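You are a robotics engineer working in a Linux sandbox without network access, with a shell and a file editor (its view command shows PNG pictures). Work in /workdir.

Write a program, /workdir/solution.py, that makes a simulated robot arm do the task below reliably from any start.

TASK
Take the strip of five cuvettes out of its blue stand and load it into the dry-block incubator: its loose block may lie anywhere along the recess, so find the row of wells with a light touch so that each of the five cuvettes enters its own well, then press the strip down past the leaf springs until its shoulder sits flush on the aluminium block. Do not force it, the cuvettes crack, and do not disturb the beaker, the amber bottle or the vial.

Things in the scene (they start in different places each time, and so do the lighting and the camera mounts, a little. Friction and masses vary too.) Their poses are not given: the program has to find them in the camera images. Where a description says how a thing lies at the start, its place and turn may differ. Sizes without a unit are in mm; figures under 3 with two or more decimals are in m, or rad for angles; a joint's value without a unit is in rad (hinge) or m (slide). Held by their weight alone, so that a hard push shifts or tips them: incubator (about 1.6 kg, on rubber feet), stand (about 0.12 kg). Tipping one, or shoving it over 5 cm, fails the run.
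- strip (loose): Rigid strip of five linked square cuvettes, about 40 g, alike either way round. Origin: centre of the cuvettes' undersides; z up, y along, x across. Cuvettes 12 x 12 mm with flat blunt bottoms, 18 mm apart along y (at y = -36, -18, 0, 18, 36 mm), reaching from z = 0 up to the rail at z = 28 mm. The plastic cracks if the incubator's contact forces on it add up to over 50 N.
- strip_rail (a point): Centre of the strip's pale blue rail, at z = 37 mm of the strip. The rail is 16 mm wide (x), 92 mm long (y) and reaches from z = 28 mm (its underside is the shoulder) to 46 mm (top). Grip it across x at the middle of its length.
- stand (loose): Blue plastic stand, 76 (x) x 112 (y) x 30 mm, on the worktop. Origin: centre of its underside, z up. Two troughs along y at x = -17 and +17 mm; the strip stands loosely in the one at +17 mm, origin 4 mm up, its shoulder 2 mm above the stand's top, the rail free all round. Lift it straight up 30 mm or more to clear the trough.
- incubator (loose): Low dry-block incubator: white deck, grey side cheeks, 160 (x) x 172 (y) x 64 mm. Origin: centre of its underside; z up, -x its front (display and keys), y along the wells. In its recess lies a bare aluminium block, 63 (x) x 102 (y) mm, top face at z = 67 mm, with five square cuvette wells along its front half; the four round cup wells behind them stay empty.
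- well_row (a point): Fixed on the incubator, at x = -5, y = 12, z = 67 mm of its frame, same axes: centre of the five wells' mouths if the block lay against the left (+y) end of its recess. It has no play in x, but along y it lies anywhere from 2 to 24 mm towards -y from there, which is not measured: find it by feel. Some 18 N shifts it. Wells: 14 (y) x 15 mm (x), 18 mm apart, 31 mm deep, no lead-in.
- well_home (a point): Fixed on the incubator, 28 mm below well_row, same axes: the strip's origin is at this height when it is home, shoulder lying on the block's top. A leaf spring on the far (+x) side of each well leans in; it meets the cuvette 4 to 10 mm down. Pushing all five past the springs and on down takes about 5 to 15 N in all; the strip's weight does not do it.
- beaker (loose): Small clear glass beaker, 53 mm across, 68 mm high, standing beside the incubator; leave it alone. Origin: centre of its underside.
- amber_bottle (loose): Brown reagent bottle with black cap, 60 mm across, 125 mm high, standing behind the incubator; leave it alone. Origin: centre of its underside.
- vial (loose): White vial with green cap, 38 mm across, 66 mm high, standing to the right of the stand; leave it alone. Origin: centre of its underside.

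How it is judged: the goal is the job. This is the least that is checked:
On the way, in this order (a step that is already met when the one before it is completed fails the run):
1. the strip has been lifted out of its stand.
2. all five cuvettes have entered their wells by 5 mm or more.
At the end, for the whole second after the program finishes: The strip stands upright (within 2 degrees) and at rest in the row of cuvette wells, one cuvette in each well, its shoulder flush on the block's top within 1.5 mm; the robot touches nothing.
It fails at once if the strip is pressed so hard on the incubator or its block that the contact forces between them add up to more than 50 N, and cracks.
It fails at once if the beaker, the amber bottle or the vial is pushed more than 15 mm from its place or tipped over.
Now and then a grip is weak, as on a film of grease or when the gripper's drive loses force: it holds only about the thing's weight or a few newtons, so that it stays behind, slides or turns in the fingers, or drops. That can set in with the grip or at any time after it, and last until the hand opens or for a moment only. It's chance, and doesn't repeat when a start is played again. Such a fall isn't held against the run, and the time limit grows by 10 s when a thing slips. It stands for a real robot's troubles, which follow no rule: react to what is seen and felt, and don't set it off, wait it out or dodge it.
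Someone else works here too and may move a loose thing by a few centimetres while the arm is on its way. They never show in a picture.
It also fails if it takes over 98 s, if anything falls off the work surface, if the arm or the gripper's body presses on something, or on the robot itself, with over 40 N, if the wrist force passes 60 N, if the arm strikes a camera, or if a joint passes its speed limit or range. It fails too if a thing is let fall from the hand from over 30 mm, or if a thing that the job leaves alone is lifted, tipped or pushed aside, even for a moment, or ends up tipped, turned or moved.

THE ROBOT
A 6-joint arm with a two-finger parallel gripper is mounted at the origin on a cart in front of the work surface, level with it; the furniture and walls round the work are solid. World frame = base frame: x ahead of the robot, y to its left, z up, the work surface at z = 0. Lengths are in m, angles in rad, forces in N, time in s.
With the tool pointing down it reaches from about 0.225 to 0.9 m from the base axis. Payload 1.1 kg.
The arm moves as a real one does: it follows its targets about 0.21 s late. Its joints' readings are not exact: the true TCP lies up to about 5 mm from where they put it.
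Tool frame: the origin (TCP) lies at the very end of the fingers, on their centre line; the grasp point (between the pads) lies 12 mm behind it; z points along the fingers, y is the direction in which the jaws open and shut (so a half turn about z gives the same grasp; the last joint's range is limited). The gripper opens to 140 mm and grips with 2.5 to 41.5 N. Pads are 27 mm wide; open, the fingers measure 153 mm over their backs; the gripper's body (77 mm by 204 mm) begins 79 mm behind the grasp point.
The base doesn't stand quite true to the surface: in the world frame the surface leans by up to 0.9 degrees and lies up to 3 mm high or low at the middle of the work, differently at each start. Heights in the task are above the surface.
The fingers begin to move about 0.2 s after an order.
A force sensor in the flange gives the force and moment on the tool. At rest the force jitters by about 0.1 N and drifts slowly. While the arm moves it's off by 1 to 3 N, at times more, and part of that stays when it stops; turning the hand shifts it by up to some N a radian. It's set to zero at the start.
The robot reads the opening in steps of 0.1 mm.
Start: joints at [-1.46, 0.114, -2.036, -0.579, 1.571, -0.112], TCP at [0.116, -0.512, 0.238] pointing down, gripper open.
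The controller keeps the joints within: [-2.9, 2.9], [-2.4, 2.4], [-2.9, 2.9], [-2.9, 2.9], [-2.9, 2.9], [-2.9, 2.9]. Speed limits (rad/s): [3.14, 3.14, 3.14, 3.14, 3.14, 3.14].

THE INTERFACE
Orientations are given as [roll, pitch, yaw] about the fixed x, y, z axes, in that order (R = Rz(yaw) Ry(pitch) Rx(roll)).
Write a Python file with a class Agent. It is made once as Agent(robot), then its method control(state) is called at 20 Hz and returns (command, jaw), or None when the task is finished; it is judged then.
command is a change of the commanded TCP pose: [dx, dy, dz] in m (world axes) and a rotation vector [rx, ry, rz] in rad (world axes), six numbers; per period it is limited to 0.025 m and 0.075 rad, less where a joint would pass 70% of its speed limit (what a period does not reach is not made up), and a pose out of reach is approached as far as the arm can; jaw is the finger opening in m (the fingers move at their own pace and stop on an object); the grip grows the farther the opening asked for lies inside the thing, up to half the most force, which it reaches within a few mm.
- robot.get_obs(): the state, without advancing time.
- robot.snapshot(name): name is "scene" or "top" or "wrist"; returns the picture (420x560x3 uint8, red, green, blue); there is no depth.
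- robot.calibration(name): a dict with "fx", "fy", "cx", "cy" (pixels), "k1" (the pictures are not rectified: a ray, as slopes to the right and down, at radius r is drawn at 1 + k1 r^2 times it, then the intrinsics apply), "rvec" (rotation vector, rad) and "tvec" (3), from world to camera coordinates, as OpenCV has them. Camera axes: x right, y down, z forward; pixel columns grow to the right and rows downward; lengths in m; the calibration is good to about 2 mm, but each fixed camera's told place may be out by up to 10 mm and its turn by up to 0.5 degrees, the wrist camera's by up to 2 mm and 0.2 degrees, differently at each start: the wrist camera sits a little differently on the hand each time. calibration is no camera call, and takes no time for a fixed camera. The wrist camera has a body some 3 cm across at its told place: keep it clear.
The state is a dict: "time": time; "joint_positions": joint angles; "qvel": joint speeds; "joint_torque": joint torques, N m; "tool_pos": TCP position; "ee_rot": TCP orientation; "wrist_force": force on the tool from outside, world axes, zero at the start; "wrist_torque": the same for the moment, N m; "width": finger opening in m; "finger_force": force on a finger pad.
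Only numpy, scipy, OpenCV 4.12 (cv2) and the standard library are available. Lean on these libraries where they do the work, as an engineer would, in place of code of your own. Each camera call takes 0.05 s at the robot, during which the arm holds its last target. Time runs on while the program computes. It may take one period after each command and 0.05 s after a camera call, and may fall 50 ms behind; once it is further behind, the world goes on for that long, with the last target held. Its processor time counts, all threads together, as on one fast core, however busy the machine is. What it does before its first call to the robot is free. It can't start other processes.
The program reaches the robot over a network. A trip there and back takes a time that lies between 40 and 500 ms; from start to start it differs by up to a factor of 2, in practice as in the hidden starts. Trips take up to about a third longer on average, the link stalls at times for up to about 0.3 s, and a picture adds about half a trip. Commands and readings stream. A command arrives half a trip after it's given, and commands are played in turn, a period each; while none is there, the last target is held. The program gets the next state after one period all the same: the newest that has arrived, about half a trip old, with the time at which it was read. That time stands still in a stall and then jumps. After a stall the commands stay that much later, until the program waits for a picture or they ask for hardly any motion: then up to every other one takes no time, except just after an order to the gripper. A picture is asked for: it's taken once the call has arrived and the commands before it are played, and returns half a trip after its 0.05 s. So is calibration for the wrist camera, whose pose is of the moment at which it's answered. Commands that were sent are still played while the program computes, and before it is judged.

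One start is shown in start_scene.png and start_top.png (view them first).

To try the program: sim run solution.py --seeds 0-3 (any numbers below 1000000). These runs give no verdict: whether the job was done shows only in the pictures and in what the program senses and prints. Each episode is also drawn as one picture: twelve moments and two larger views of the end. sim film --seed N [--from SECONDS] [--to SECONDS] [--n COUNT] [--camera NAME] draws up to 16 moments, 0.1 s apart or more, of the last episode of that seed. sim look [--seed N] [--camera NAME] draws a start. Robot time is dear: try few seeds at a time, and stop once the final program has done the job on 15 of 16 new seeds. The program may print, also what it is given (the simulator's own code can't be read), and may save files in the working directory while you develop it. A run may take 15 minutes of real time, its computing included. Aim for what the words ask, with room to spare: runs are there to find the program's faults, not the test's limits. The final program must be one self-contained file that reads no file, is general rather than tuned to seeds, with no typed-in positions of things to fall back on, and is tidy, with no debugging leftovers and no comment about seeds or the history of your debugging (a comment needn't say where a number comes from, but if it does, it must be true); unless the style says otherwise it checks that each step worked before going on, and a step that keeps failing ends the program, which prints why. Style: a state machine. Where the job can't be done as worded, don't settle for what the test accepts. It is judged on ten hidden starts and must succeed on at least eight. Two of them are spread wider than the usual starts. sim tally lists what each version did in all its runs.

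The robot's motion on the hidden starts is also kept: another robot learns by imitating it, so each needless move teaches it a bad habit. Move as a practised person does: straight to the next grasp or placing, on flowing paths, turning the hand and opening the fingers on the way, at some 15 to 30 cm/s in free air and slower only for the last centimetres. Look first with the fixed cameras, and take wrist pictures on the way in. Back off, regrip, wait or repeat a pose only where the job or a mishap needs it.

View /workdir/start_scene.png

View /workdir/start_top.png

```bash
cd /workdir; ls -la; sim --help; sim run --help; sim look --help; sim film --help; nproc; python3 -V
```

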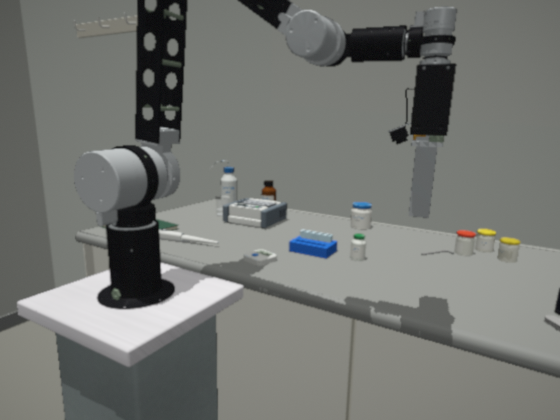

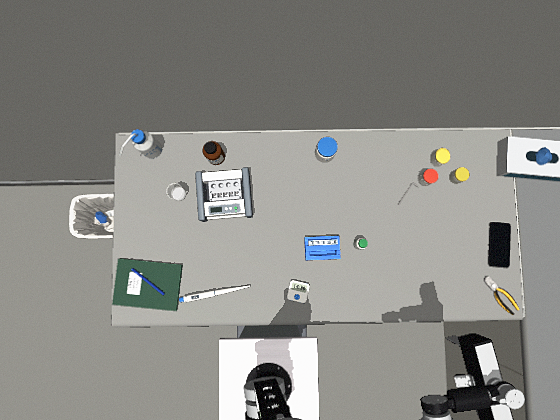

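```text
total 616
drwxr-xr-x  3 agent agent   4096 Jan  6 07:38 .
drwxr-xr-x 23 root  root    4096 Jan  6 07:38 ..
drwxr-xr-x  2 agent agent   4096 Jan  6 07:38 pics
-rw-r--r--  1 agent agent 236264 Jan  1  1970 start_scene.png
-rw-r--r--  1 agent agent 378641 Jan  1  1970 start_top.png
usage: sim [-h] {run,look,film,tally} ...

positional arguments:
  {run,look,film,tally}

options:
  -h, --help            show this help message and exit
usage: sim run [-h] [--seeds SEEDS] [--film] program

positional arguments:
  program

options:
  -h, --help     show this help message and exit
  --seeds SEEDS
  --film
usage: sim look [-h] [--seed SEED] [--camera CAMERA]

options:
  -h, --help       show this help message and exit
  --seed SEED
  --camera CAMERA
usage: sim film [-h] [--seed SEED] [--from START] [--to STOP] [--n N]
                [--camera CAMERA]

options:
  -h, --help       show this help message and exit
  --seed SEED
  --from START
  --to STOP
  --n N
  --camera CAMERA
4
Python 3.13.15
```

```bash
cd /workdir; sim tally; sim look --seed 1 --camera top; sim look --seed 1 --camera wrist; sim look --seed 2 --camera top; ls pics; python3 -c "import matplotlib" ; python3 -c "import cv2,scipy;print(cv2.__version__,scipy.__version__)"
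```

```text
no runs yet
picture: /workdir/pics/look_1.png
picture: /workdir/pics/look_2.png
picture: /workdir/pics/look_3.png
look_1.png
look_2.png
look_3.png
4.12.0 1.16.1
Traceback (most recent call last):
  File "<string>", line 1, in <module>
    import matplotlib
ModuleNotFoundError: No module named 'matplotlib'
```

View /workdir/pics/look_1.png

View /workdir/pics/look_2.png

View /workdir/pics/look_3.png

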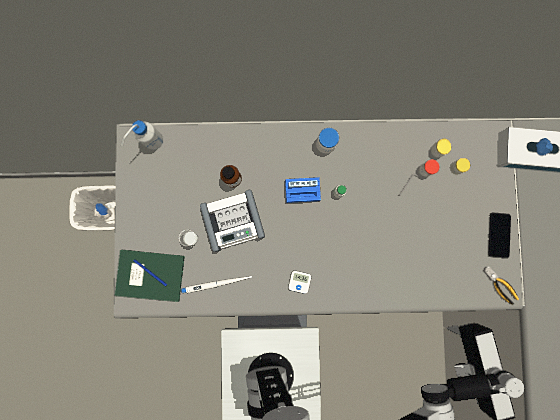

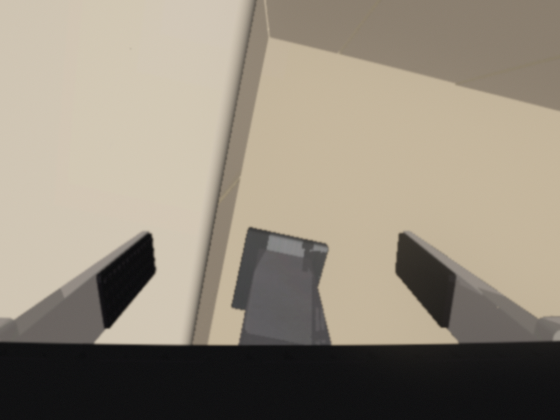

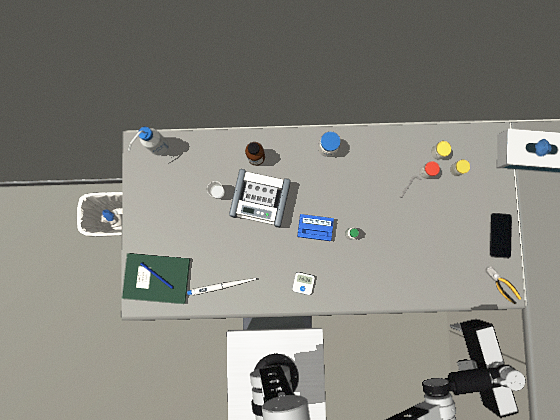

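```bash
cd /workdir; mkdir -p dev data; cat > dev/probe0.py <<'E'
import numpy as np, pickle, time, os
class Agent:
    def __init__(s, robot):
        s.r=robot
    def control(s, st):
        d={'st':st}
        for n in ['top','scene','wrist']:
            d[n]=s.r.snapshot(n); d['c'+n]=s.r.calibration(n)
            print(n,d['c'+n], s.r.get_obs()['time'])
        print(st)
        k=len([f for f in os.listdir('data') if f.startswith('p0')])
        pickle.dump(d,open(f'data/p0_{k}_{os.getpid()}.pkl','wb'))
        return None
E
sim run dev/probe0.py --seeds 0-1; ls data pics
```

```text
seed 0: ran (2.71 s)
  peaks (forces smoothed over 0.04 s; joint_speed as a share of its limit): {'wrist_N': 0.02, 'joint_speed': 0.0}
  printed:
    top {'fx': 414.55317091008084, 'fy': 414.55317091008084, 'cx': 278.4122243364819, 'cy': 214.5610466249495, 'k1': -0.023379614111648853, 'rvec': array([ 2.16401681, -2.16518273,  0.10564352]), 'tvec': array([-0.01093976,  0.55158135,  1.33191695])} 0.2917
    scene {'fx': 399.8215715157085, 'fy': 399.8215715157085, 'cx': 283.98145850147057, 'cy': 212.8043749196315, 'k1': 0.024890130179226994, 'rvec': array([ 1.57411809, -0.95356915,  0.71481049]), 'tvec': array([-0.29593149,  0.17415935,  0.81426266])} 0.6667
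    wrist {'fx': 318.06956765101864, 'fy': 318.06956765101864, 'cx': 275.40004846071486, 'cy': 206.3026912676135, 'k1': -0.03294974063685041, 'rvec': array([-0.34266116,  3.07496825,  0.37098504]), 'tvec': array([0.00259077, 0.47811527, 0.53914508])} 1.3
    {'time': 0.0, 'joint_positions': array([-1.46000574,  0.11381342, -2.03697886, -0.57775435,  1.57080252,
           -0.11201999]), 'qvel': array([ 0.00049148, -0.00049042, -0.00096338, -0.00057325, -0.0010375 ,
           -0.00047655]), 'joint_torque': array([ 3.99281614e-03, -1.44128542e+01,  1.03282285e+01, -2.20551024e+00,
           -1.22775851e-02,  1.91193122e-02]), 'tool_pos': array([ 0.11591711, -0.5112418 ,  0.23771816]), 'ee_rot': array([-3.14133592e+00,  2.22685452e-03, -1.34798547e+00]), 'wrist_force': array([0., 0., 0.]), 'wrist_torque': array([-8.21015035e-05, -1.15519438e-03,  6.98789097e-04]), 'finger_force': 0.0, 'width': 0.13968}
seed 1: ran (2.76 s)
  peaks (forces smoothed over 0.04 s; joint_speed as a share of its limit): {'wrist_N': 0.02, 'joint_speed': 0.0}
  printed:
    top {'fx': 414.55317091008084, 'fy': 414.55317091008084, 'cx': 278.4122243364819, 'cy': 214.5610466249495, 'k1': -0.023379614111648853, 'rvec': array([ 2.16799082, -2.20948616,  0.07893577]), 'tvec': array([-0.01372591,  0.5139235 ,  1.34106165])} 0.2833
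    scene {'fx': 399.8215715157085, 'fy': 399.8215715157085, 'cx': 283.98145850147057, 'cy': 212.8043749196315, 'k1': 0.024890130179226994, 'rvec': array([ 1.60692861, -0.93672455,  0.73001744]), 'tvec': array([-0.29126125,  0.1720241 ,  0.79089601])} 0.6917
    wrist {'fx': 318.06956765101864, 'fy': 318.06956765101864, 'cx': 275.40004846071486, 'cy': 206.3026912676135, 'k1': -0.03294974063685041, 'rvec': array([-0.34264128,  3.07496409,  0.37097341]), 'tvec': array([0.0025867 , 0.4781193 , 0.53914605])} 1.3417
    {'time': 0.0, 'joint_positions': array([-1.46000776,  0.11382167, -2.03698598, -0.5777646 ,  1.57079605,
           -0.11199536]), 'qvel': array([-0.00041997,  0.00031383, -0.00161579, -0.00030847,  0.00197432,
            0.0008377 ]), 'joint_torque': array([  0.2091488 , -14.60042618,  10.30365721,  -2.19179267,
             0.05258059,   0.04471666]), 'tool_pos': array([ 0.11591449, -0.51124139,  0.23771208]), 'ee_rot': array([-3.14134183e+00,  2.23267986e-03, -1.34801212e+00]), 'wrist_force': array([0., 0., 0.]), 'wrist_torque': array([0.01338936, 0.00892573, 0.00504526]), 'finger_force': 0.0, 'width': 0.13968}
2 run
data:
p0_0_922.pkl
p0_1_923.pkl

pics:
look_1.png
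look_2.png
look_3.png
```

```bash
cd /workdir; cat > dev/a.py <<'E'
import pickle,glob,numpy as np,cv2
from scipy.spatial.transform import Rotation as R
np.set_printoptions(precision=4,suppress=True)
for f in sorted(glob.glob('data/p0*')):
    d=pickle.load(open(f,'rb'))
    for n in ['top','scene','wrist']:
        c=d['c'+n];Rc=R.from_rotvec(c['rvec']).as_matrix();p=-Rc.T@c['tvec']
        print(n,p,Rc[2])
    Rt=R.from_euler('xyz',d['st']['ee_rot']).as_matrix()
    print(Rt);print('cam in tool',Rt.T@(p-d['st']['tool_pos']));print(Rt.T@Rc.T)
cv2.imwrite('pics/t.png',cv2.resize(d['top'][140:300,170:400,::-1],None,fx=5,fy=5,interpolation=cv2.INTER_CUBIC))
E
python3 dev/a.py
```

View /workdir/pics/t.png

```text
top [ 0.4214 -0.017   1.3729] [ 0.0679 -0.0048 -0.9977]
scene [-0.4858 -0.6216  0.3428] [ 0.8422  0.4896 -0.2257]
wrist [ 0.1325 -0.5776  0.41  ] [-0.0513  0.2321 -0.9713]
[[ 0.2209 -0.9753 -0.0002]
 [-0.9753 -0.2209  0.0022]
 [-0.0022 -0.0003 -1.    ]]
cam in tool [ 0.068  -0.0015 -0.1725]
[[-0.001  -0.9719 -0.2355]
 [ 1.     -0.0007 -0.001 ]
 [ 0.0008 -0.2355  0.9719]]
top [ 0.4099 -0.0204  1.382 ] [ 0.1041  0.0068 -0.9945]
scene [-0.5078 -0.6442  0.3287] [ 0.8462  0.4897 -0.2101]
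wrist [ 0.1325 -0.5776  0.41  ] [-0.0513  0.2321 -0.9713]
[[ 0.221  -0.9753 -0.0002]
 [-0.9753 -0.221   0.0022]
 [-0.0022 -0.0003 -1.    ]]
cam in tool [ 0.068  -0.0015 -0.1725]
[[-0.001  -0.9719 -0.2355]
 [ 1.     -0.0008 -0.001 ]
 [ 0.0008 -0.2356  0.9719]]
```

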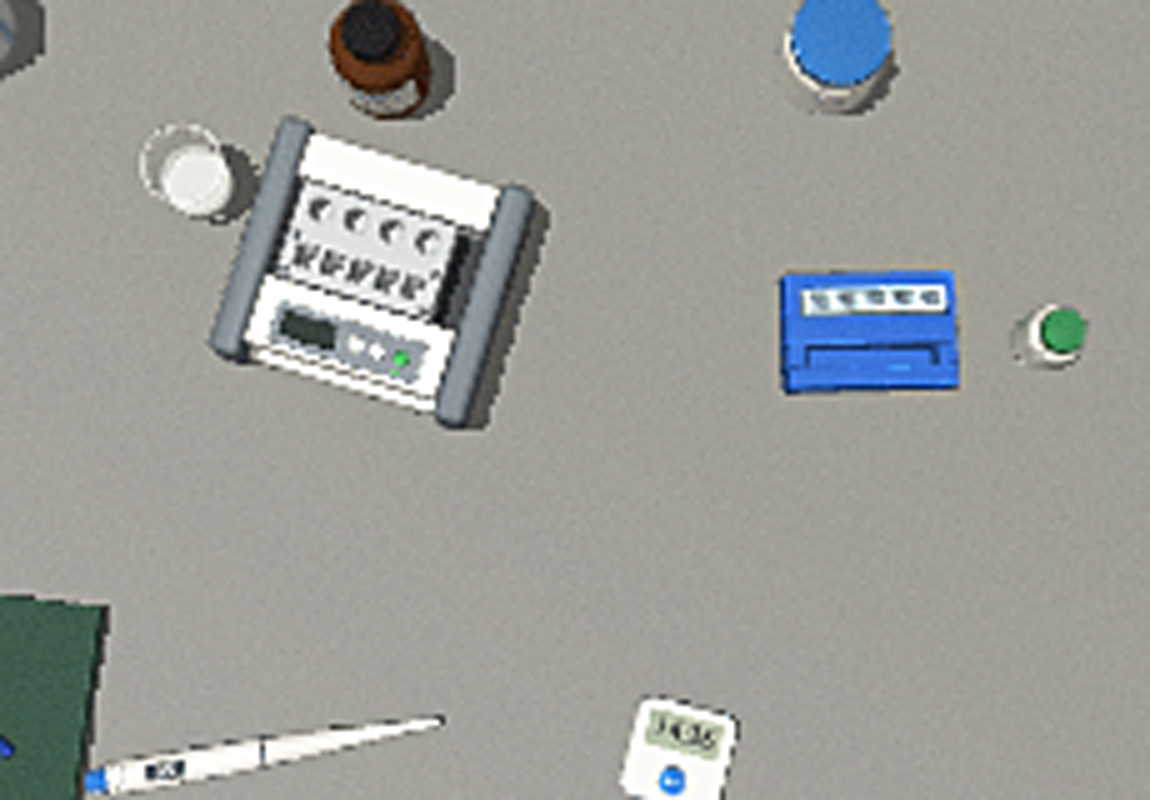

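```bash
cd /workdir; cat > dev/common.py <<'E'
import pickle,glob,numpy as np,cv2
from scipy.spatial.transform import Rotation as R
np.set_printoptions(precision=4,suppress=True,linewidth=160)
def proj(c,P):
    Rc=R.from_rotvec(c['rvec']).as_matrix();q=P@Rc.T+c['tvec'];s=q[...,:2]/q[...,2:]
    s=s*(1+c['k1']*(s**2).sum(-1,keepdims=True));return s*[c['fx'],c['fy']]+[c['cx'],c['cy']]
def rect(img,c,x0,y0,z,yaw,half,res):
    n=int(2*half/res);g=(np.arange(n)-(n-1)/2)*res
    Y,X=np.meshgrid(-g,-g)
    P=np.stack([x0+np.cos(yaw)*X-np.sin(yaw)*Y,y0+np.sin(yaw)*X+np.cos(yaw)*Y,np.full_like(X,z)],-1)
    u=proj(c,P).astype(np.float32);return cv2.remap(img,u[...,0],u[...,1],cv2.INTER_CUBIC)
E
cat > dev/a.py <<'E'
from common import *
o=[]
for f in sorted(glob.glob('data/p0*')):
    d=pickle.load(open(f,'rb'))
    o.append(rect(d['top'],d['ctop'],.55,0,.055,0,.35,.001))
cv2.imwrite('pics/t.png',np.hstack(o)[...,::-1])
E
python3 dev/a.py
```

View /workdir/pics/t.png

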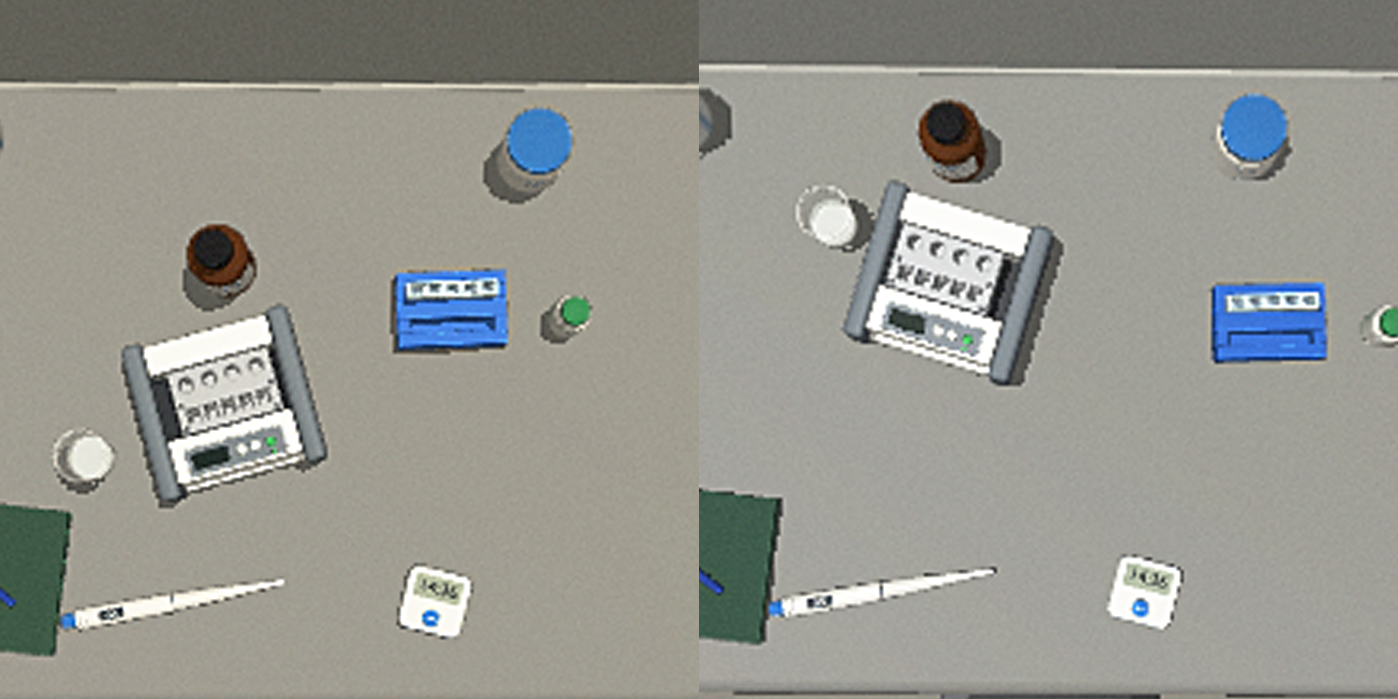

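```bash
cd /workdir; cat > dev/probe1.py <<'E'
import numpy as np, pickle, os
from scipy.spatial.transform import Rotation as R
class Agent:
    def __init__(s, robot):
        s.r=robot; s.g=None; s.log=[]; s.pics=[]; s.jaw=.14
    def go(s,p,yaw,v=.25):
        p=np.array(p);Rt=R.from_euler('xyz',[np.pi,0,np.radians(yaw-90)])
        d=p-s.p; rv=(Rt*s.R.inv()).as_rotvec()
        n=int(max(np.linalg.norm(d)/v*1.5,np.linalg.norm(rv)/.8,.3)*20)
        u=np.linspace(0,1,n+1);u=np.diff(3*u**2-2*u**3)
        for k in u:
            s.p=s.p+d*k; yield np.r_[d*k,rv*k]
        s.R=Rt
    def wait(s,n):
        for i in range(n): yield np.zeros(6)
    def pic(s,tag):
        yield from s.wait(8)
        t0=s.r.get_obs();im=s.r.snapshot('wrist');t1=s.r.get_obs();c=s.r.calibration('wrist')
        s.pics.append(dict(tag=tag,im=im,c=c,st0=t0,st=t1,cmd=s.p.copy()))
    def run(s):
        s.jaw=.05
        yield from s.go([.611,-.102,.16],2); yield from s.pic('s160')
        yield from s.go([.611,-.102,.10],2); yield from s.pic('s100')
        yield from s.go([.611,-.102,.065],2); yield from s.pic('s65')
        yield from s.go([.58,-.03,.14],8)
        yield from s.go([.49,.125,.16],15.5); yield from s.pic('i160')
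        yield from s.go([.49,.125,.11],15.5); yield from s.pic('i110')
        yield from s.go([.48,.165,.085],15.5); yield from s.pic('i85')
        s.jaw=0
        yield from s.go([.553,.142,.08],15.5); yield from s.pic('i80')
        f0=s.st['wrist_force'][2]
        while s.st['wrist_force'][2]-f0<12 and s.p[2]>.04:
            s.p[2]-=.00025; yield np.array([0,0,-.00025,0,0,0])
        yield from s.wait(15)
        yield from s.go(s.p+[0,0,.03],15.5); yield from s.wait(8)
    def control(s, st):
        s.st=st
        if s.g is None:
            s.p=st['tool_pos'].copy(); s.R=R.from_euler('xyz',st['ee_rot']); s.g=s.run()
        c=next(s.g,None)
        s.log.append((st,s.p.copy()))
        if c is None:
            pickle.dump((s.pics,s.log),open('data/p1.pkl','wb')); return None
        return c,s.jaw
E
sim run dev/probe1.py --seeds 0
cat > dev/a.py <<'E'
from common import *
pics,log=pickle.load(open('data/p1.pkl','rb'))
o=[p['im'] for p in pics][:6]
cv2.imwrite('pics/t.png',np.vstack([np.hstack(o[:3]),np.hstack(o[3:])])[...,::-1])
for p in pics:
    c=p['c'];Rc=R.from_rotvec(c['rvec']).as_matrix();q=-Rc.T@c['tvec'];Rt=R.from_euler('xyz',p['st']['ee_rot']).as_matrix()
    print(p['tag'],p['st0']['time'],p['st']['time'],p['cmd'],p['st']['tool_pos'],p['st']['ee_rot'],Rt.T@(q-p['st']['tool_pos']),p['st']['wrist_force'])
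for st,p in log[:75:3]+log[-85:]: print(round(st['time'],3),p*1000,(st['tool_pos']-p)*1000,st['wrist_force'],st['width'],st['finger_force'])
E
python3 dev/a.py
```

View /workdir/pics/t.png

```text
seed 0: ran (21.05 s)
  peaks (forces smoothed over 0.04 s; joint_speed as a share of its limit): {'wrist_N': 37.85, 'joint_speed': 0.19}
seed 0 drawn, picture: /workdir/pics/film_3_0.png
1 run
s160 4.1417 4.55 [ 0.611 -0.102  0.16 ] [ 0.611  -0.1029  0.1608] [ 3.1414 -0.0022 -1.5362] [ 0.0679 -0.0016 -0.1724] [ 1.3896 -0.3849 -0.3505]
s100 5.5083 5.9167 [ 0.611 -0.102  0.1  ] [ 0.6114 -0.1028  0.1018] [-3.1406 -0.0025 -1.5359] [ 0.0679 -0.0014 -0.1717] [ 1.6925 -0.4654  0.0719]
s65 6.85 7.2583 [ 0.611 -0.102  0.065] [ 0.6113 -0.1028  0.0663] [-3.1412 -0.0024 -1.5359] [ 0.068  -0.0015 -0.1721] [ 1.1441 -0.0131 -0.1254]
i160 9.5917 10.0167 [0.49  0.125 0.16 ] [0.4903 0.1238 0.1606] [ 3.1412 -0.0021 -1.301 ] [ 0.0677 -0.0015 -0.1726] [-0.787  -0.6716  0.1487]
i110 10.9333 11.3583 [0.49  0.125 0.11 ] [0.4903 0.1243 0.1116] [-3.1406 -0.0023 -1.3002] [ 0.068  -0.0015 -0.1719] [-1.4267  0.0767 -0.3609]
i85 12.3083 12.7167 [0.48  0.165 0.085] [0.4804 0.1639 0.0862] [-3.1411 -0.0022 -1.3007] [ 0.0678 -0.0014 -0.1722] [-0.3103  0.1715 -0.3348]
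i80 13.7917 14.2 [0.553 0.142 0.08 ] [0.5526 0.1416 0.0809] [ 3.1416 -0.0021 -1.2998] [ 0.0683 -0.0018 -0.1723] [-1.0676  0.6181 -0.1467]
0.0 [ 116.1654 -511.0365  237.6792] [-0.2483 -0.2053  0.039 ] [0. 0. 0.] 0.13968 0.0
0.042 [ 119.7864 -508.0434  237.1108] [-3.8652 -3.1945  0.6076] [ 0.2004 -0.1485  0.0289] 0.13968 0.0
0.183 [ 127.448  -501.7102  235.908 ] [-11.5284  -9.5205   1.8011] [0.0772 0.1109 0.0244] 0.13968 0.0
0.333 [ 138.7988 -492.3275  234.1262] [-22.6443 -18.8436   3.865 ] [-0.4998 -0.4857  0.0588] 0.138816 0.0
0.483 [ 153.4875 -480.1856  231.8203] [-34.0251 -28.695    6.0438] [-0.3298 -0.3639 -0.6254] 0.11246400000000001 0.0
0.633 [ 171.1628 -465.575   229.0457] [-44.514  -37.5017   7.6851] [-0.5874  0.0664 -0.382 ] 0.080064 0.0
0.792 [ 191.4733 -448.7861  225.8573] [-53.3034 -44.9915   9.1537] [-0.7981  0.4067 -0.373 ] 0.052416000000000004 0.0
0.942 [ 214.0677 -430.1093  222.3105] [-62.1275 -52.3943  10.5848] [-0.6546 -1.1109 -0.4865] 0.050112000000000004 0.0
1.083 [ 238.5944 -409.8352  218.4603] [-71.6027 -60.4215  12.1097] [-0.6661  0.2976  0.0445] 0.049968 0.0
1.242 [ 264.7023 -388.254   214.3618] [-77.4095 -65.3514  13.0428] [-0.9852  0.2851 -0.1785] 0.049968 0.0
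1.392 [ 292.04   -365.6564  210.0704] [-82.8579 -69.9723  13.9441] [-0.2272  0.6998 -0.8523] 0.049968 0.0
1.542 [ 320.2561 -342.3326  205.641 ] [-87.1202 -73.6195  14.6558] [-0.5178  0.298  -0.3407] 0.049968 0.0
1.675 [ 348.9992 -318.5732  201.1289] [-93.1657 -78.6947  15.6361] [-0.4403 -0.5451 -0.1572] 0.049968 0.0
1.842 [ 377.9179 -294.6686  196.5892] [-92.2113 -78.012   16.0979] [-0.0369 -0.1858 -0.4081] 0.049968 0.0
1.992 [ 406.661  -270.9092  192.0772] [-93.0417 -78.801   16.5688] [ 0.4124  0.0803 -0.2634] 0.049968 0.0
2.142 [ 434.8771 -247.5854  187.6478] [-93.1205 -78.2198  16.0769] [-0.2114  0.5717 -0.1221] 0.049968 0.0
2.292 [ 462.2148 -224.9878  183.3563] [-92.2428 -76.5679  15.2295] [0.7841 0.3371 0.1092] 0.049968 0.0
2.442 [ 488.3227 -203.4066  179.2579] [-89.7463 -74.5081  14.9101] [ 0.595   0.5585 -1.0327] 0.049968 0.0
2.592 [ 512.8495 -183.1325  175.4077] [-86.1231 -71.4302  14.3523] [-0.1345 -0.2878 -0.2771] 0.049968 0.0
2.733 [ 535.4438 -164.4557  171.8608] [-82.8411 -68.6195  13.8368] [ 1.3203  0.1031 -1.3745] 0.049968 0.0
2.892 [ 555.7543 -147.6668  168.6725] [-75.3835 -62.3335  12.6588] [ 0.8415 -1.1413  0.3377] 0.049968 0.0
3.042 [ 573.4296 -133.0562  165.8978] [-68.2676 -56.2969  11.5186] [0.9307 0.0927 0.8022] 0.049968 0.0
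3.192 [ 588.1183 -120.9143  163.592 ] [-59.6726 -49.4299  10.4043] [ 0.8829 -0.9782  0.1701] 0.049968 0.0
3.342 [ 599.4691 -111.5316  161.8101] [-50.0564 -41.5025   9.0004] [ 1.0277 -1.065  -0.5166] 0.049968 0.0
3.492 [ 607.1307 -105.1984  160.6074] [-39.3515 -32.7114   7.2377] [ 0.8211  0.3657 -0.5725] 0.049968 0.0
15.3 [553.  142.   75.5] [ 0.4593 -0.6994  3.4143] [-0.9489 -0.072   0.0739] 0.000432 0.0
15.358 [553.   142.    75.25] [ 0.5669 -0.6896  3.4459] [-0.9257 -0.1464 -0.0336] 0.000432 0.0
15.383 [553. 142.  75.] [ 0.6105 -0.6779  3.605 ] [-1.2129 -0.2387 -0.0533] 0.000432 0.0
15.45 [553.   142.    74.75] [ 0.6664 -0.6599  3.5645] [-0.8219  0.2195  0.0818] 0.000432 0.0
15.508 [553.  142.   74.5] [ 0.5413 -0.6757  3.4403] [-1.1483 -0.1135 -0.0532] 0.000432 0.0
15.542 [553.   142.    74.25] [ 0.4597 -0.7028  3.4717] [-1.1243 -0.2564 -0.0513] 0.000432 0.0
15.608 [553. 142.  74.] [ 0.3318 -0.7143  3.3103] [-0.7149 -0.1544 -0.0451] 0.000432 0.0
15.658 [553.   142.    73.75] [ 0.2581 -0.7314  3.2543] [-0.0848 -0.0048 -0.4653] 0.000432 0.0
15.7 [553.  142.   73.5] [ 0.217  -0.7345  3.2631] [-0.3645  0.263   0.0839] 0.000432 0.0
15.742 [553.   142.    73.25] [ 0.1918 -0.7455  3.2898] [-0.0488  0.2279  0.0749] 0.000432 0.0
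15.8 [553. 142.  73.] [ 0.1647 -0.7492  3.2328] [-0.4236  0.4452 -0.2546] 0.000432 0.0
15.858 [553.   142.    72.75] [ 0.1458 -0.7508  3.1919] [-0.6695  0.3345 -0.1386] 0.000432 0.0
15.908 [553.  142.   72.5] [ 0.1275 -0.7462  3.1918] [-0.7421  0.7592 -0.177 ] 0.000432 0.0
15.95 [553.   142.    72.25] [ 0.1229 -0.7537  3.2344] [-0.6253  0.767  -0.0498] 0.000432 0.0
16.0 [553. 142.  72.] [ 0.1173 -0.7485  3.2452] [-0.6159  0.6238  0.1139] 0.000432 0.0
16.058 [553.   142.    71.75] [ 0.1013 -0.7547  3.1957] [-0.4341  0.4564 -0.0543] 0.000432 0.0
16.108 [553.  142.   71.5] [ 0.0961 -0.7502  3.189 ] [-0.73    0.5197 -0.0365] 0.000432 0.0
16.133 [553.   142.    71.25] [ 0.1067 -0.7606  3.3266] [-0.8261  0.5625 -0.007 ] 0.000432 0.0
16.2 [553. 142.  71.] [ 0.1001 -0.7523  3.2374] [-0.6325  0.3007 -0.1688] 0.000432 0.0
16.258 [553.   142.    70.75] [ 0.0996 -0.7522  3.1963] [-0.6804  0.4794  0.2014] 0.000432 0.0
16.3 [553.  142.   70.5] [ 0.0858 -0.7488  3.2276] [-0.6474  0.2258  0.0258] 0.000432 0.0
16.358 [553.   142.    70.25] [ 0.0874 -0.7577  3.1897] [-0.8919  0.3139  0.3241] 0.000432 0.0
16.4 [553. 142.  70.] [ 0.0833 -0.7559  3.225 ] [-1.2696  0.1587  0.1784] 0.000432 0.0
16.4 [553.   142.    69.75] [ 0.0833 -0.7559  3.475 ] [-1.2696  0.1587  0.1784] 0.000432 0.0
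16.508 [553.  142.   69.5] [ 0.0886 -0.7598  3.1972] [-0.5582  0.5962  0.0204] 0.000432 0.0
16.558 [553.   142.    69.25] [ 0.0817 -0.7586  3.1787] [-0.6114  0.3302 -0.0368] 0.000432 0.0
16.608 [553. 142.  69.] [ 0.0933 -0.7528  3.1936] [-0.4546  0.5588 -0.1524] 0.000432 0.0
16.658 [553.   142.    68.75] [ 0.0778 -0.7516  3.1998] [-0.7446  0.5603  0.0421] 0.000432 0.0
16.708 [553.  142.   68.5] [ 0.0684 -0.7566  3.2462] [-0.6802  0.75    0.0218] 0.000432 0.0
16.742 [553.   142.    68.25] [ 0.0758 -0.7653  3.3807] [-0.7553  0.5539 -0.0516] 0.000432 0.0
16.8 [553. 142.  68.] [ 0.0874 -0.7486  3.4103] [-0.5476  0.5263 -0.1246] 0.000432 0.0
16.858 [553.   142.    67.75] [ 0.1002 -0.748   3.4123] [-0.5516  0.4346 -0.0287] 0.000432 0.0
16.908 [553.  142.   67.5] [ 0.0934 -0.7513  3.4263] [-0.3004  0.1712 -0.016 ] 0.000432 0.0
16.95 [553.   142.    67.25] [ 0.0897 -0.7487  3.4694] [-0.4707 -0.0285 -0.1745] 0.000432 0.0
17.008 [553. 142.  67.] [ 0.0844 -0.7568  3.4335] [-0.4144 -0.1749  0.0257] 0.000432 0.0
17.058 [553.   142.    66.75] [ 0.0776 -0.7621  3.4247] [-0.4194  0.238   0.3485] 0.000432 0.0
17.092 [553.  142.   66.5] [ 0.0787 -0.7592  3.5102] [-0.4732  0.2173  0.5686] 0.000432 0.0
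17.158 [553.   142.    66.25] [ 0.0795 -0.7491  3.4272] [-0.7205  0.3003  0.3818] 0.000432 0.0
17.208 [553. 142.  66.] [ 0.0883 -0.7608  3.434 ] [-0.4957  0.2862 -0.0436] 0.000432 0.0
17.258 [553.   142.    65.75] [ 0.081  -0.7568  3.4284] [-0.6404  0.1188  0.1568] 0.000432 0.0
17.3 [553.  142.   65.5] [ 0.08   -0.7506  3.4667] [-0.7536  0.0365  0.0187] 0.000432 0.0
17.35 [553.   142.    65.25] [ 0.0823 -0.7633  3.4701] [-0.5299 -0.0459 -0.1079] 0.000432 0.0
17.408 [553. 142.  65.] [ 0.0889 -0.762   3.4405] [-0.4105 -0.1935 -0.1751] 0.000432 0.0
17.45 [553.   142.    64.75] [ 0.0843 -0.7542  3.4806] [-0.8663 -0.3529  0.0025] 0.000432 0.0
17.5 [553.  142.   64.5] [ 0.0805 -0.7526  3.4792] [-0.8756 -0.5724 -0.1648] 0.000432 0.0
17.55 [553.   142.    64.25] [ 0.0774 -0.7553  3.4684] [-0.7347 -0.3359 -0.519 ] 0.000432 0.0
17.608 [553. 142.  64.] [ 0.0843 -0.7564  3.4346] [-1.0389  0.0265 -0.543 ] 0.000432 0.0
17.65 [553.   142.    63.75] [ 0.0868 -0.7485  3.4885] [-0.9809 -0.3991 -0.8422] 0.000432 0.0
17.708 [553.  142.   63.5] [ 0.0762 -0.756   3.4311] [-1.2947 -0.223  -0.483 ] 0.000432 0.0
17.742 [553.   142.    63.25] [ 0.0973 -0.7583  3.5325] [-1.6094 -0.0816  0.3304] 0.000432 0.3921817931041005
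17.792 [553. 142.  63.] [ 0.1564 -0.7327  3.6797] [-3.6042 -0.279   3.3493] 0.000432 1.8537546038351138
17.833 [553.   142.    62.75] [ 0.173  -0.7275  3.8842] [-4.8115 -0.2356  4.9611] 0.000432 2.67434488011304
17.908 [553.  142.   62.5] [ 0.2029 -0.7255  4.0765] [-6.8365 -0.5801  7.9653] 0.000432 4.2340590821615365
17.958 [553.   142.    62.25] [ 0.2022 -0.7093  4.2938] [-8.0362 -0.8578 10.04  ] 0.000432 5.213965775540146
18.008 [553. 142.  62.] [ 0.2305 -0.7007  4.5197] [-9.3656 -1.0481 12.1973] 0.000432 6.160141905054388
18.042 [553. 142.  62.] [ 0.2437 -0.7074  4.497 ] [-10.1333  -1.0989  13.4436] 0.000432 6.818623378844393
18.1 [553. 142.  62.] [ 0.2605 -0.6895  4.4676] [-11.6615  -1.3935  15.6477] 0.000432 7.93743975344114
18.15 [553. 142.  62.] [ 0.2767 -0.692   4.4343] [-12.9506  -1.4902  17.6222] 0.000432 8.908206207634066
18.2 [553. 142.  62.] [ 0.2997 -0.6873  4.4063] [-14.4796  -1.6667  19.3257] 0.000432 9.87967566557927
18.258 [553. 142.  62.] [ 0.3159 -0.672   4.3681] [-16.0681  -1.9694  21.7859] 0.000432 11.015674599912018
18.308 [553. 142.  62.] [ 0.3266 -0.6692  4.3389] [-17.414   -2.3317  23.8257] 0.000432 11.989569766637942
18.35 [553. 142.  62.] [ 0.3511 -0.6635  4.321 ] [-18.4658  -2.4285  25.1312] 0.000432 12.802027749553417
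18.408 [553. 142.  62.] [ 0.3734 -0.6626  4.2905] [-19.9907  -2.6661  27.5452] 0.000432 13.92851125905212
18.458 [553. 142.  62.] [ 0.3849 -0.656   4.2608] [-21.0328  -2.7738  28.9034] 0.000432 14.601455659142175
18.508 [553. 142.  62.] [ 0.4017 -0.6489  4.2629] [-21.5656  -2.7333  29.8051] 0.000432 14.977637087945368
18.55 [553. 142.  62.] [ 0.3973 -0.6422  4.2489] [-21.7092  -2.7817  30.1662] 0.000432 15.174687247927068
18.608 [553. 142.  62.] [ 0.4013 -0.6468  4.2442] [-22.1818  -3.0582  30.5205] 0.000432 15.350531629237594
18.658 [553. 142.  62.] [ 0.41   -0.6461  4.2479] [-22.0481  -2.885   30.3715] 0.000432 15.440867498173247
18.7 [553. 142.  62.] [ 0.4128 -0.6552  4.2512] [-22.1228  -2.9435  30.6741] 0.000432 15.487278854197939
18.758 [553. 142.  62.] [ 0.3966 -0.6466  4.2302] [-22.4247  -2.826   30.8068] 0.000432 15.52643979505774
18.792 [553.     142.      64.2222] [ 0.409  -0.643   2.0202] [-22.2908  -3.019   30.7846] 0.000432 15.541700671401486
18.858 [553.     142.      69.7778] [ 0.4116 -0.6383 -3.5324] [-22.3827  -2.8     30.9594] 0.000432 15.566986347730563
18.908 [553. 142.  77.] [  0.4064  -0.6489 -10.7645] [-22.2985  -2.9482  30.8593] 0.000432 15.571807315436672
18.95 [553.     142.      84.2222] [  0.4061  -0.6454 -17.9837] [-22.3482  -2.9116  30.8003] 0.000432 15.57371847055947
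18.992 [553.     142.      89.7778] [  0.4112  -0.643  -23.537 ] [-22.4449  -3.0458  30.8703] 0.000432 15.582874387373522
19.058 [553. 142.  92.] [  0.4092  -0.6543 -25.7597] [-22.5209  -3.0027  31.055 ] 0.000432 15.58198030337735
19.083 [553. 142.  92.] [  0.4053  -0.6432 -25.7644] [-22.4632  -2.9206  30.9336] 0.000432 15.58286114153816
19.142 [553. 142.  92.] [  0.4103  -0.6402 -25.7577] [-22.5231  -3.0095  30.7882] 0.000432 15.582543011751113
19.208 [553. 142.  92.] [  0.256   -0.6952 -25.5662] [-9.1488 -0.8365 13.9156] 0.000432 7.071021580022716
19.258 [553. 142.  92.] [ -0.2952  -0.814  -24.9669] [-1.0014  0.1208 -0.718 ] 0.000432 0.0
19.3 [553. 142.  92.] [ -1.2296  -0.9562 -23.6149] [-1.5172  0.0971 -1.3902] 0.000432 0.0
19.358 [553. 142.  92.] [ -1.6736  -1.0181 -19.0923] [-1.5453 -0.7001 -2.4656] 0.000432 0.0
19.408 [553. 142.  92.] [ -1.0464  -0.9224 -13.6047] [-0.626   0.2436 -0.915 ] 0.000432 0.0
19.458 [553. 142.  92.] [-0.1071 -0.7813 -8.3052] [-0.8421  0.554   0.1653] 0.000432 0.0
19.508 [553. 142.  92.] [ 0.5309 -0.6924 -4.393 ] [-0.2967  0.0744  0.2291] 0.000432 0.0
```

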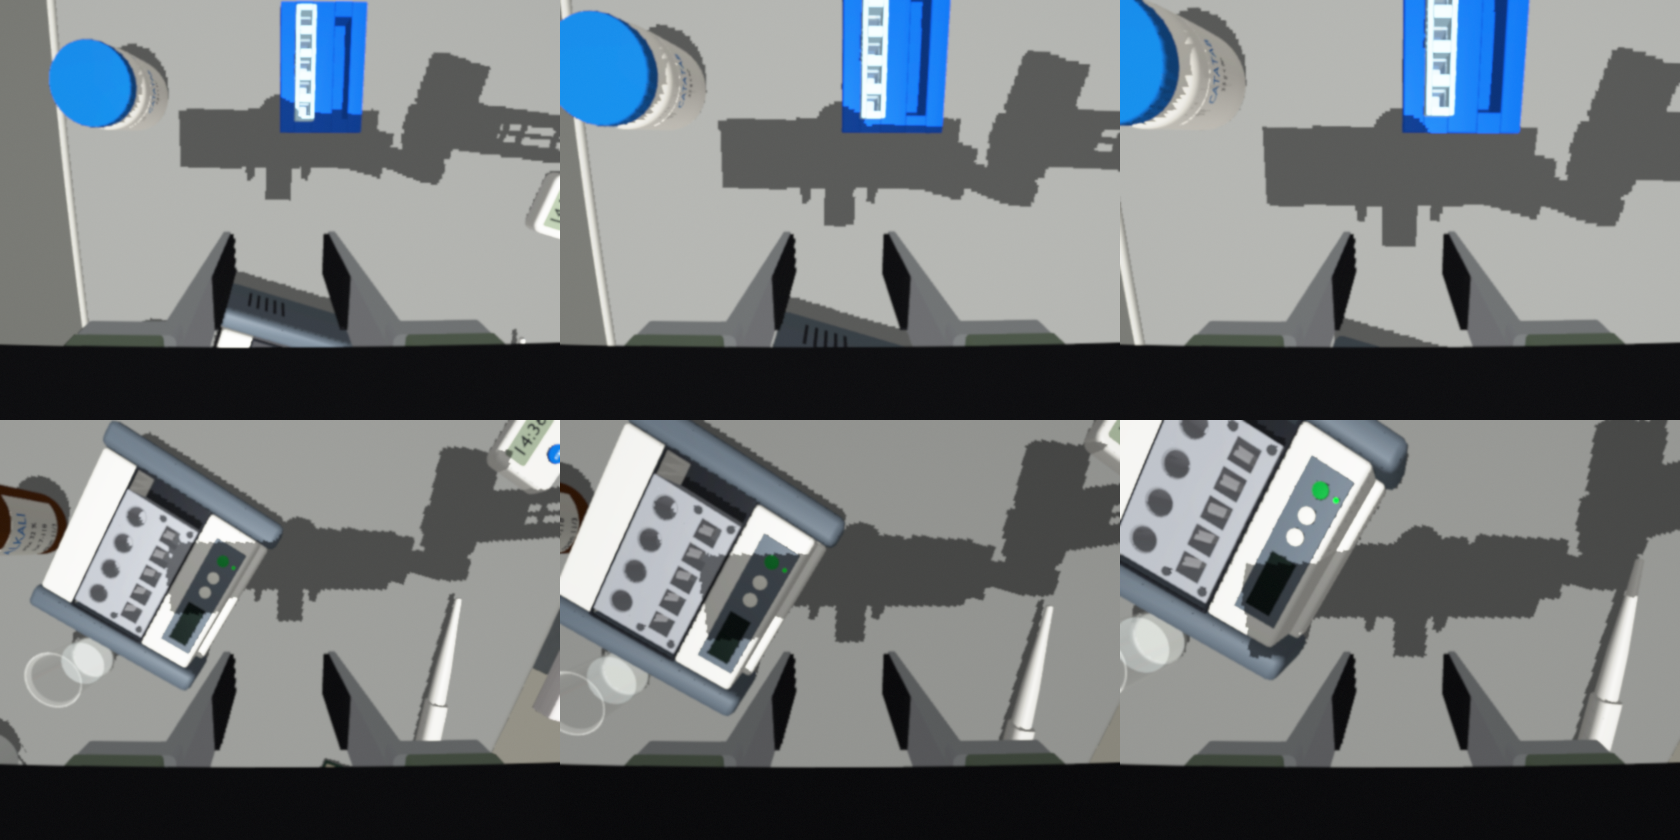

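```bash
cd /workdir; cat > dev/a.py <<'E'
from common import *
pics,log=pickle.load(open('data/p1.pkl','rb'))
o=[rect(p['im'],p['c'],.617,.097,.067,np.radians(-16),.1,.00025) for p in pics[3:5]]
cv2.imwrite('pics/t.png',np.hstack(o)[...,::-1])
o=[rect(p['im'],p['c'],.59,-.22,.05,np.radians(0),.065,.00025) for p in pics[:3]]
cv2.imwrite('pics/t2.png',np.hstack(o)[...,::-1])
E
python3 dev/a.py
```

View /workdir/pics/t.png

View /workdir/pics/t2.png

View /workdir/pics/film_3_0.png

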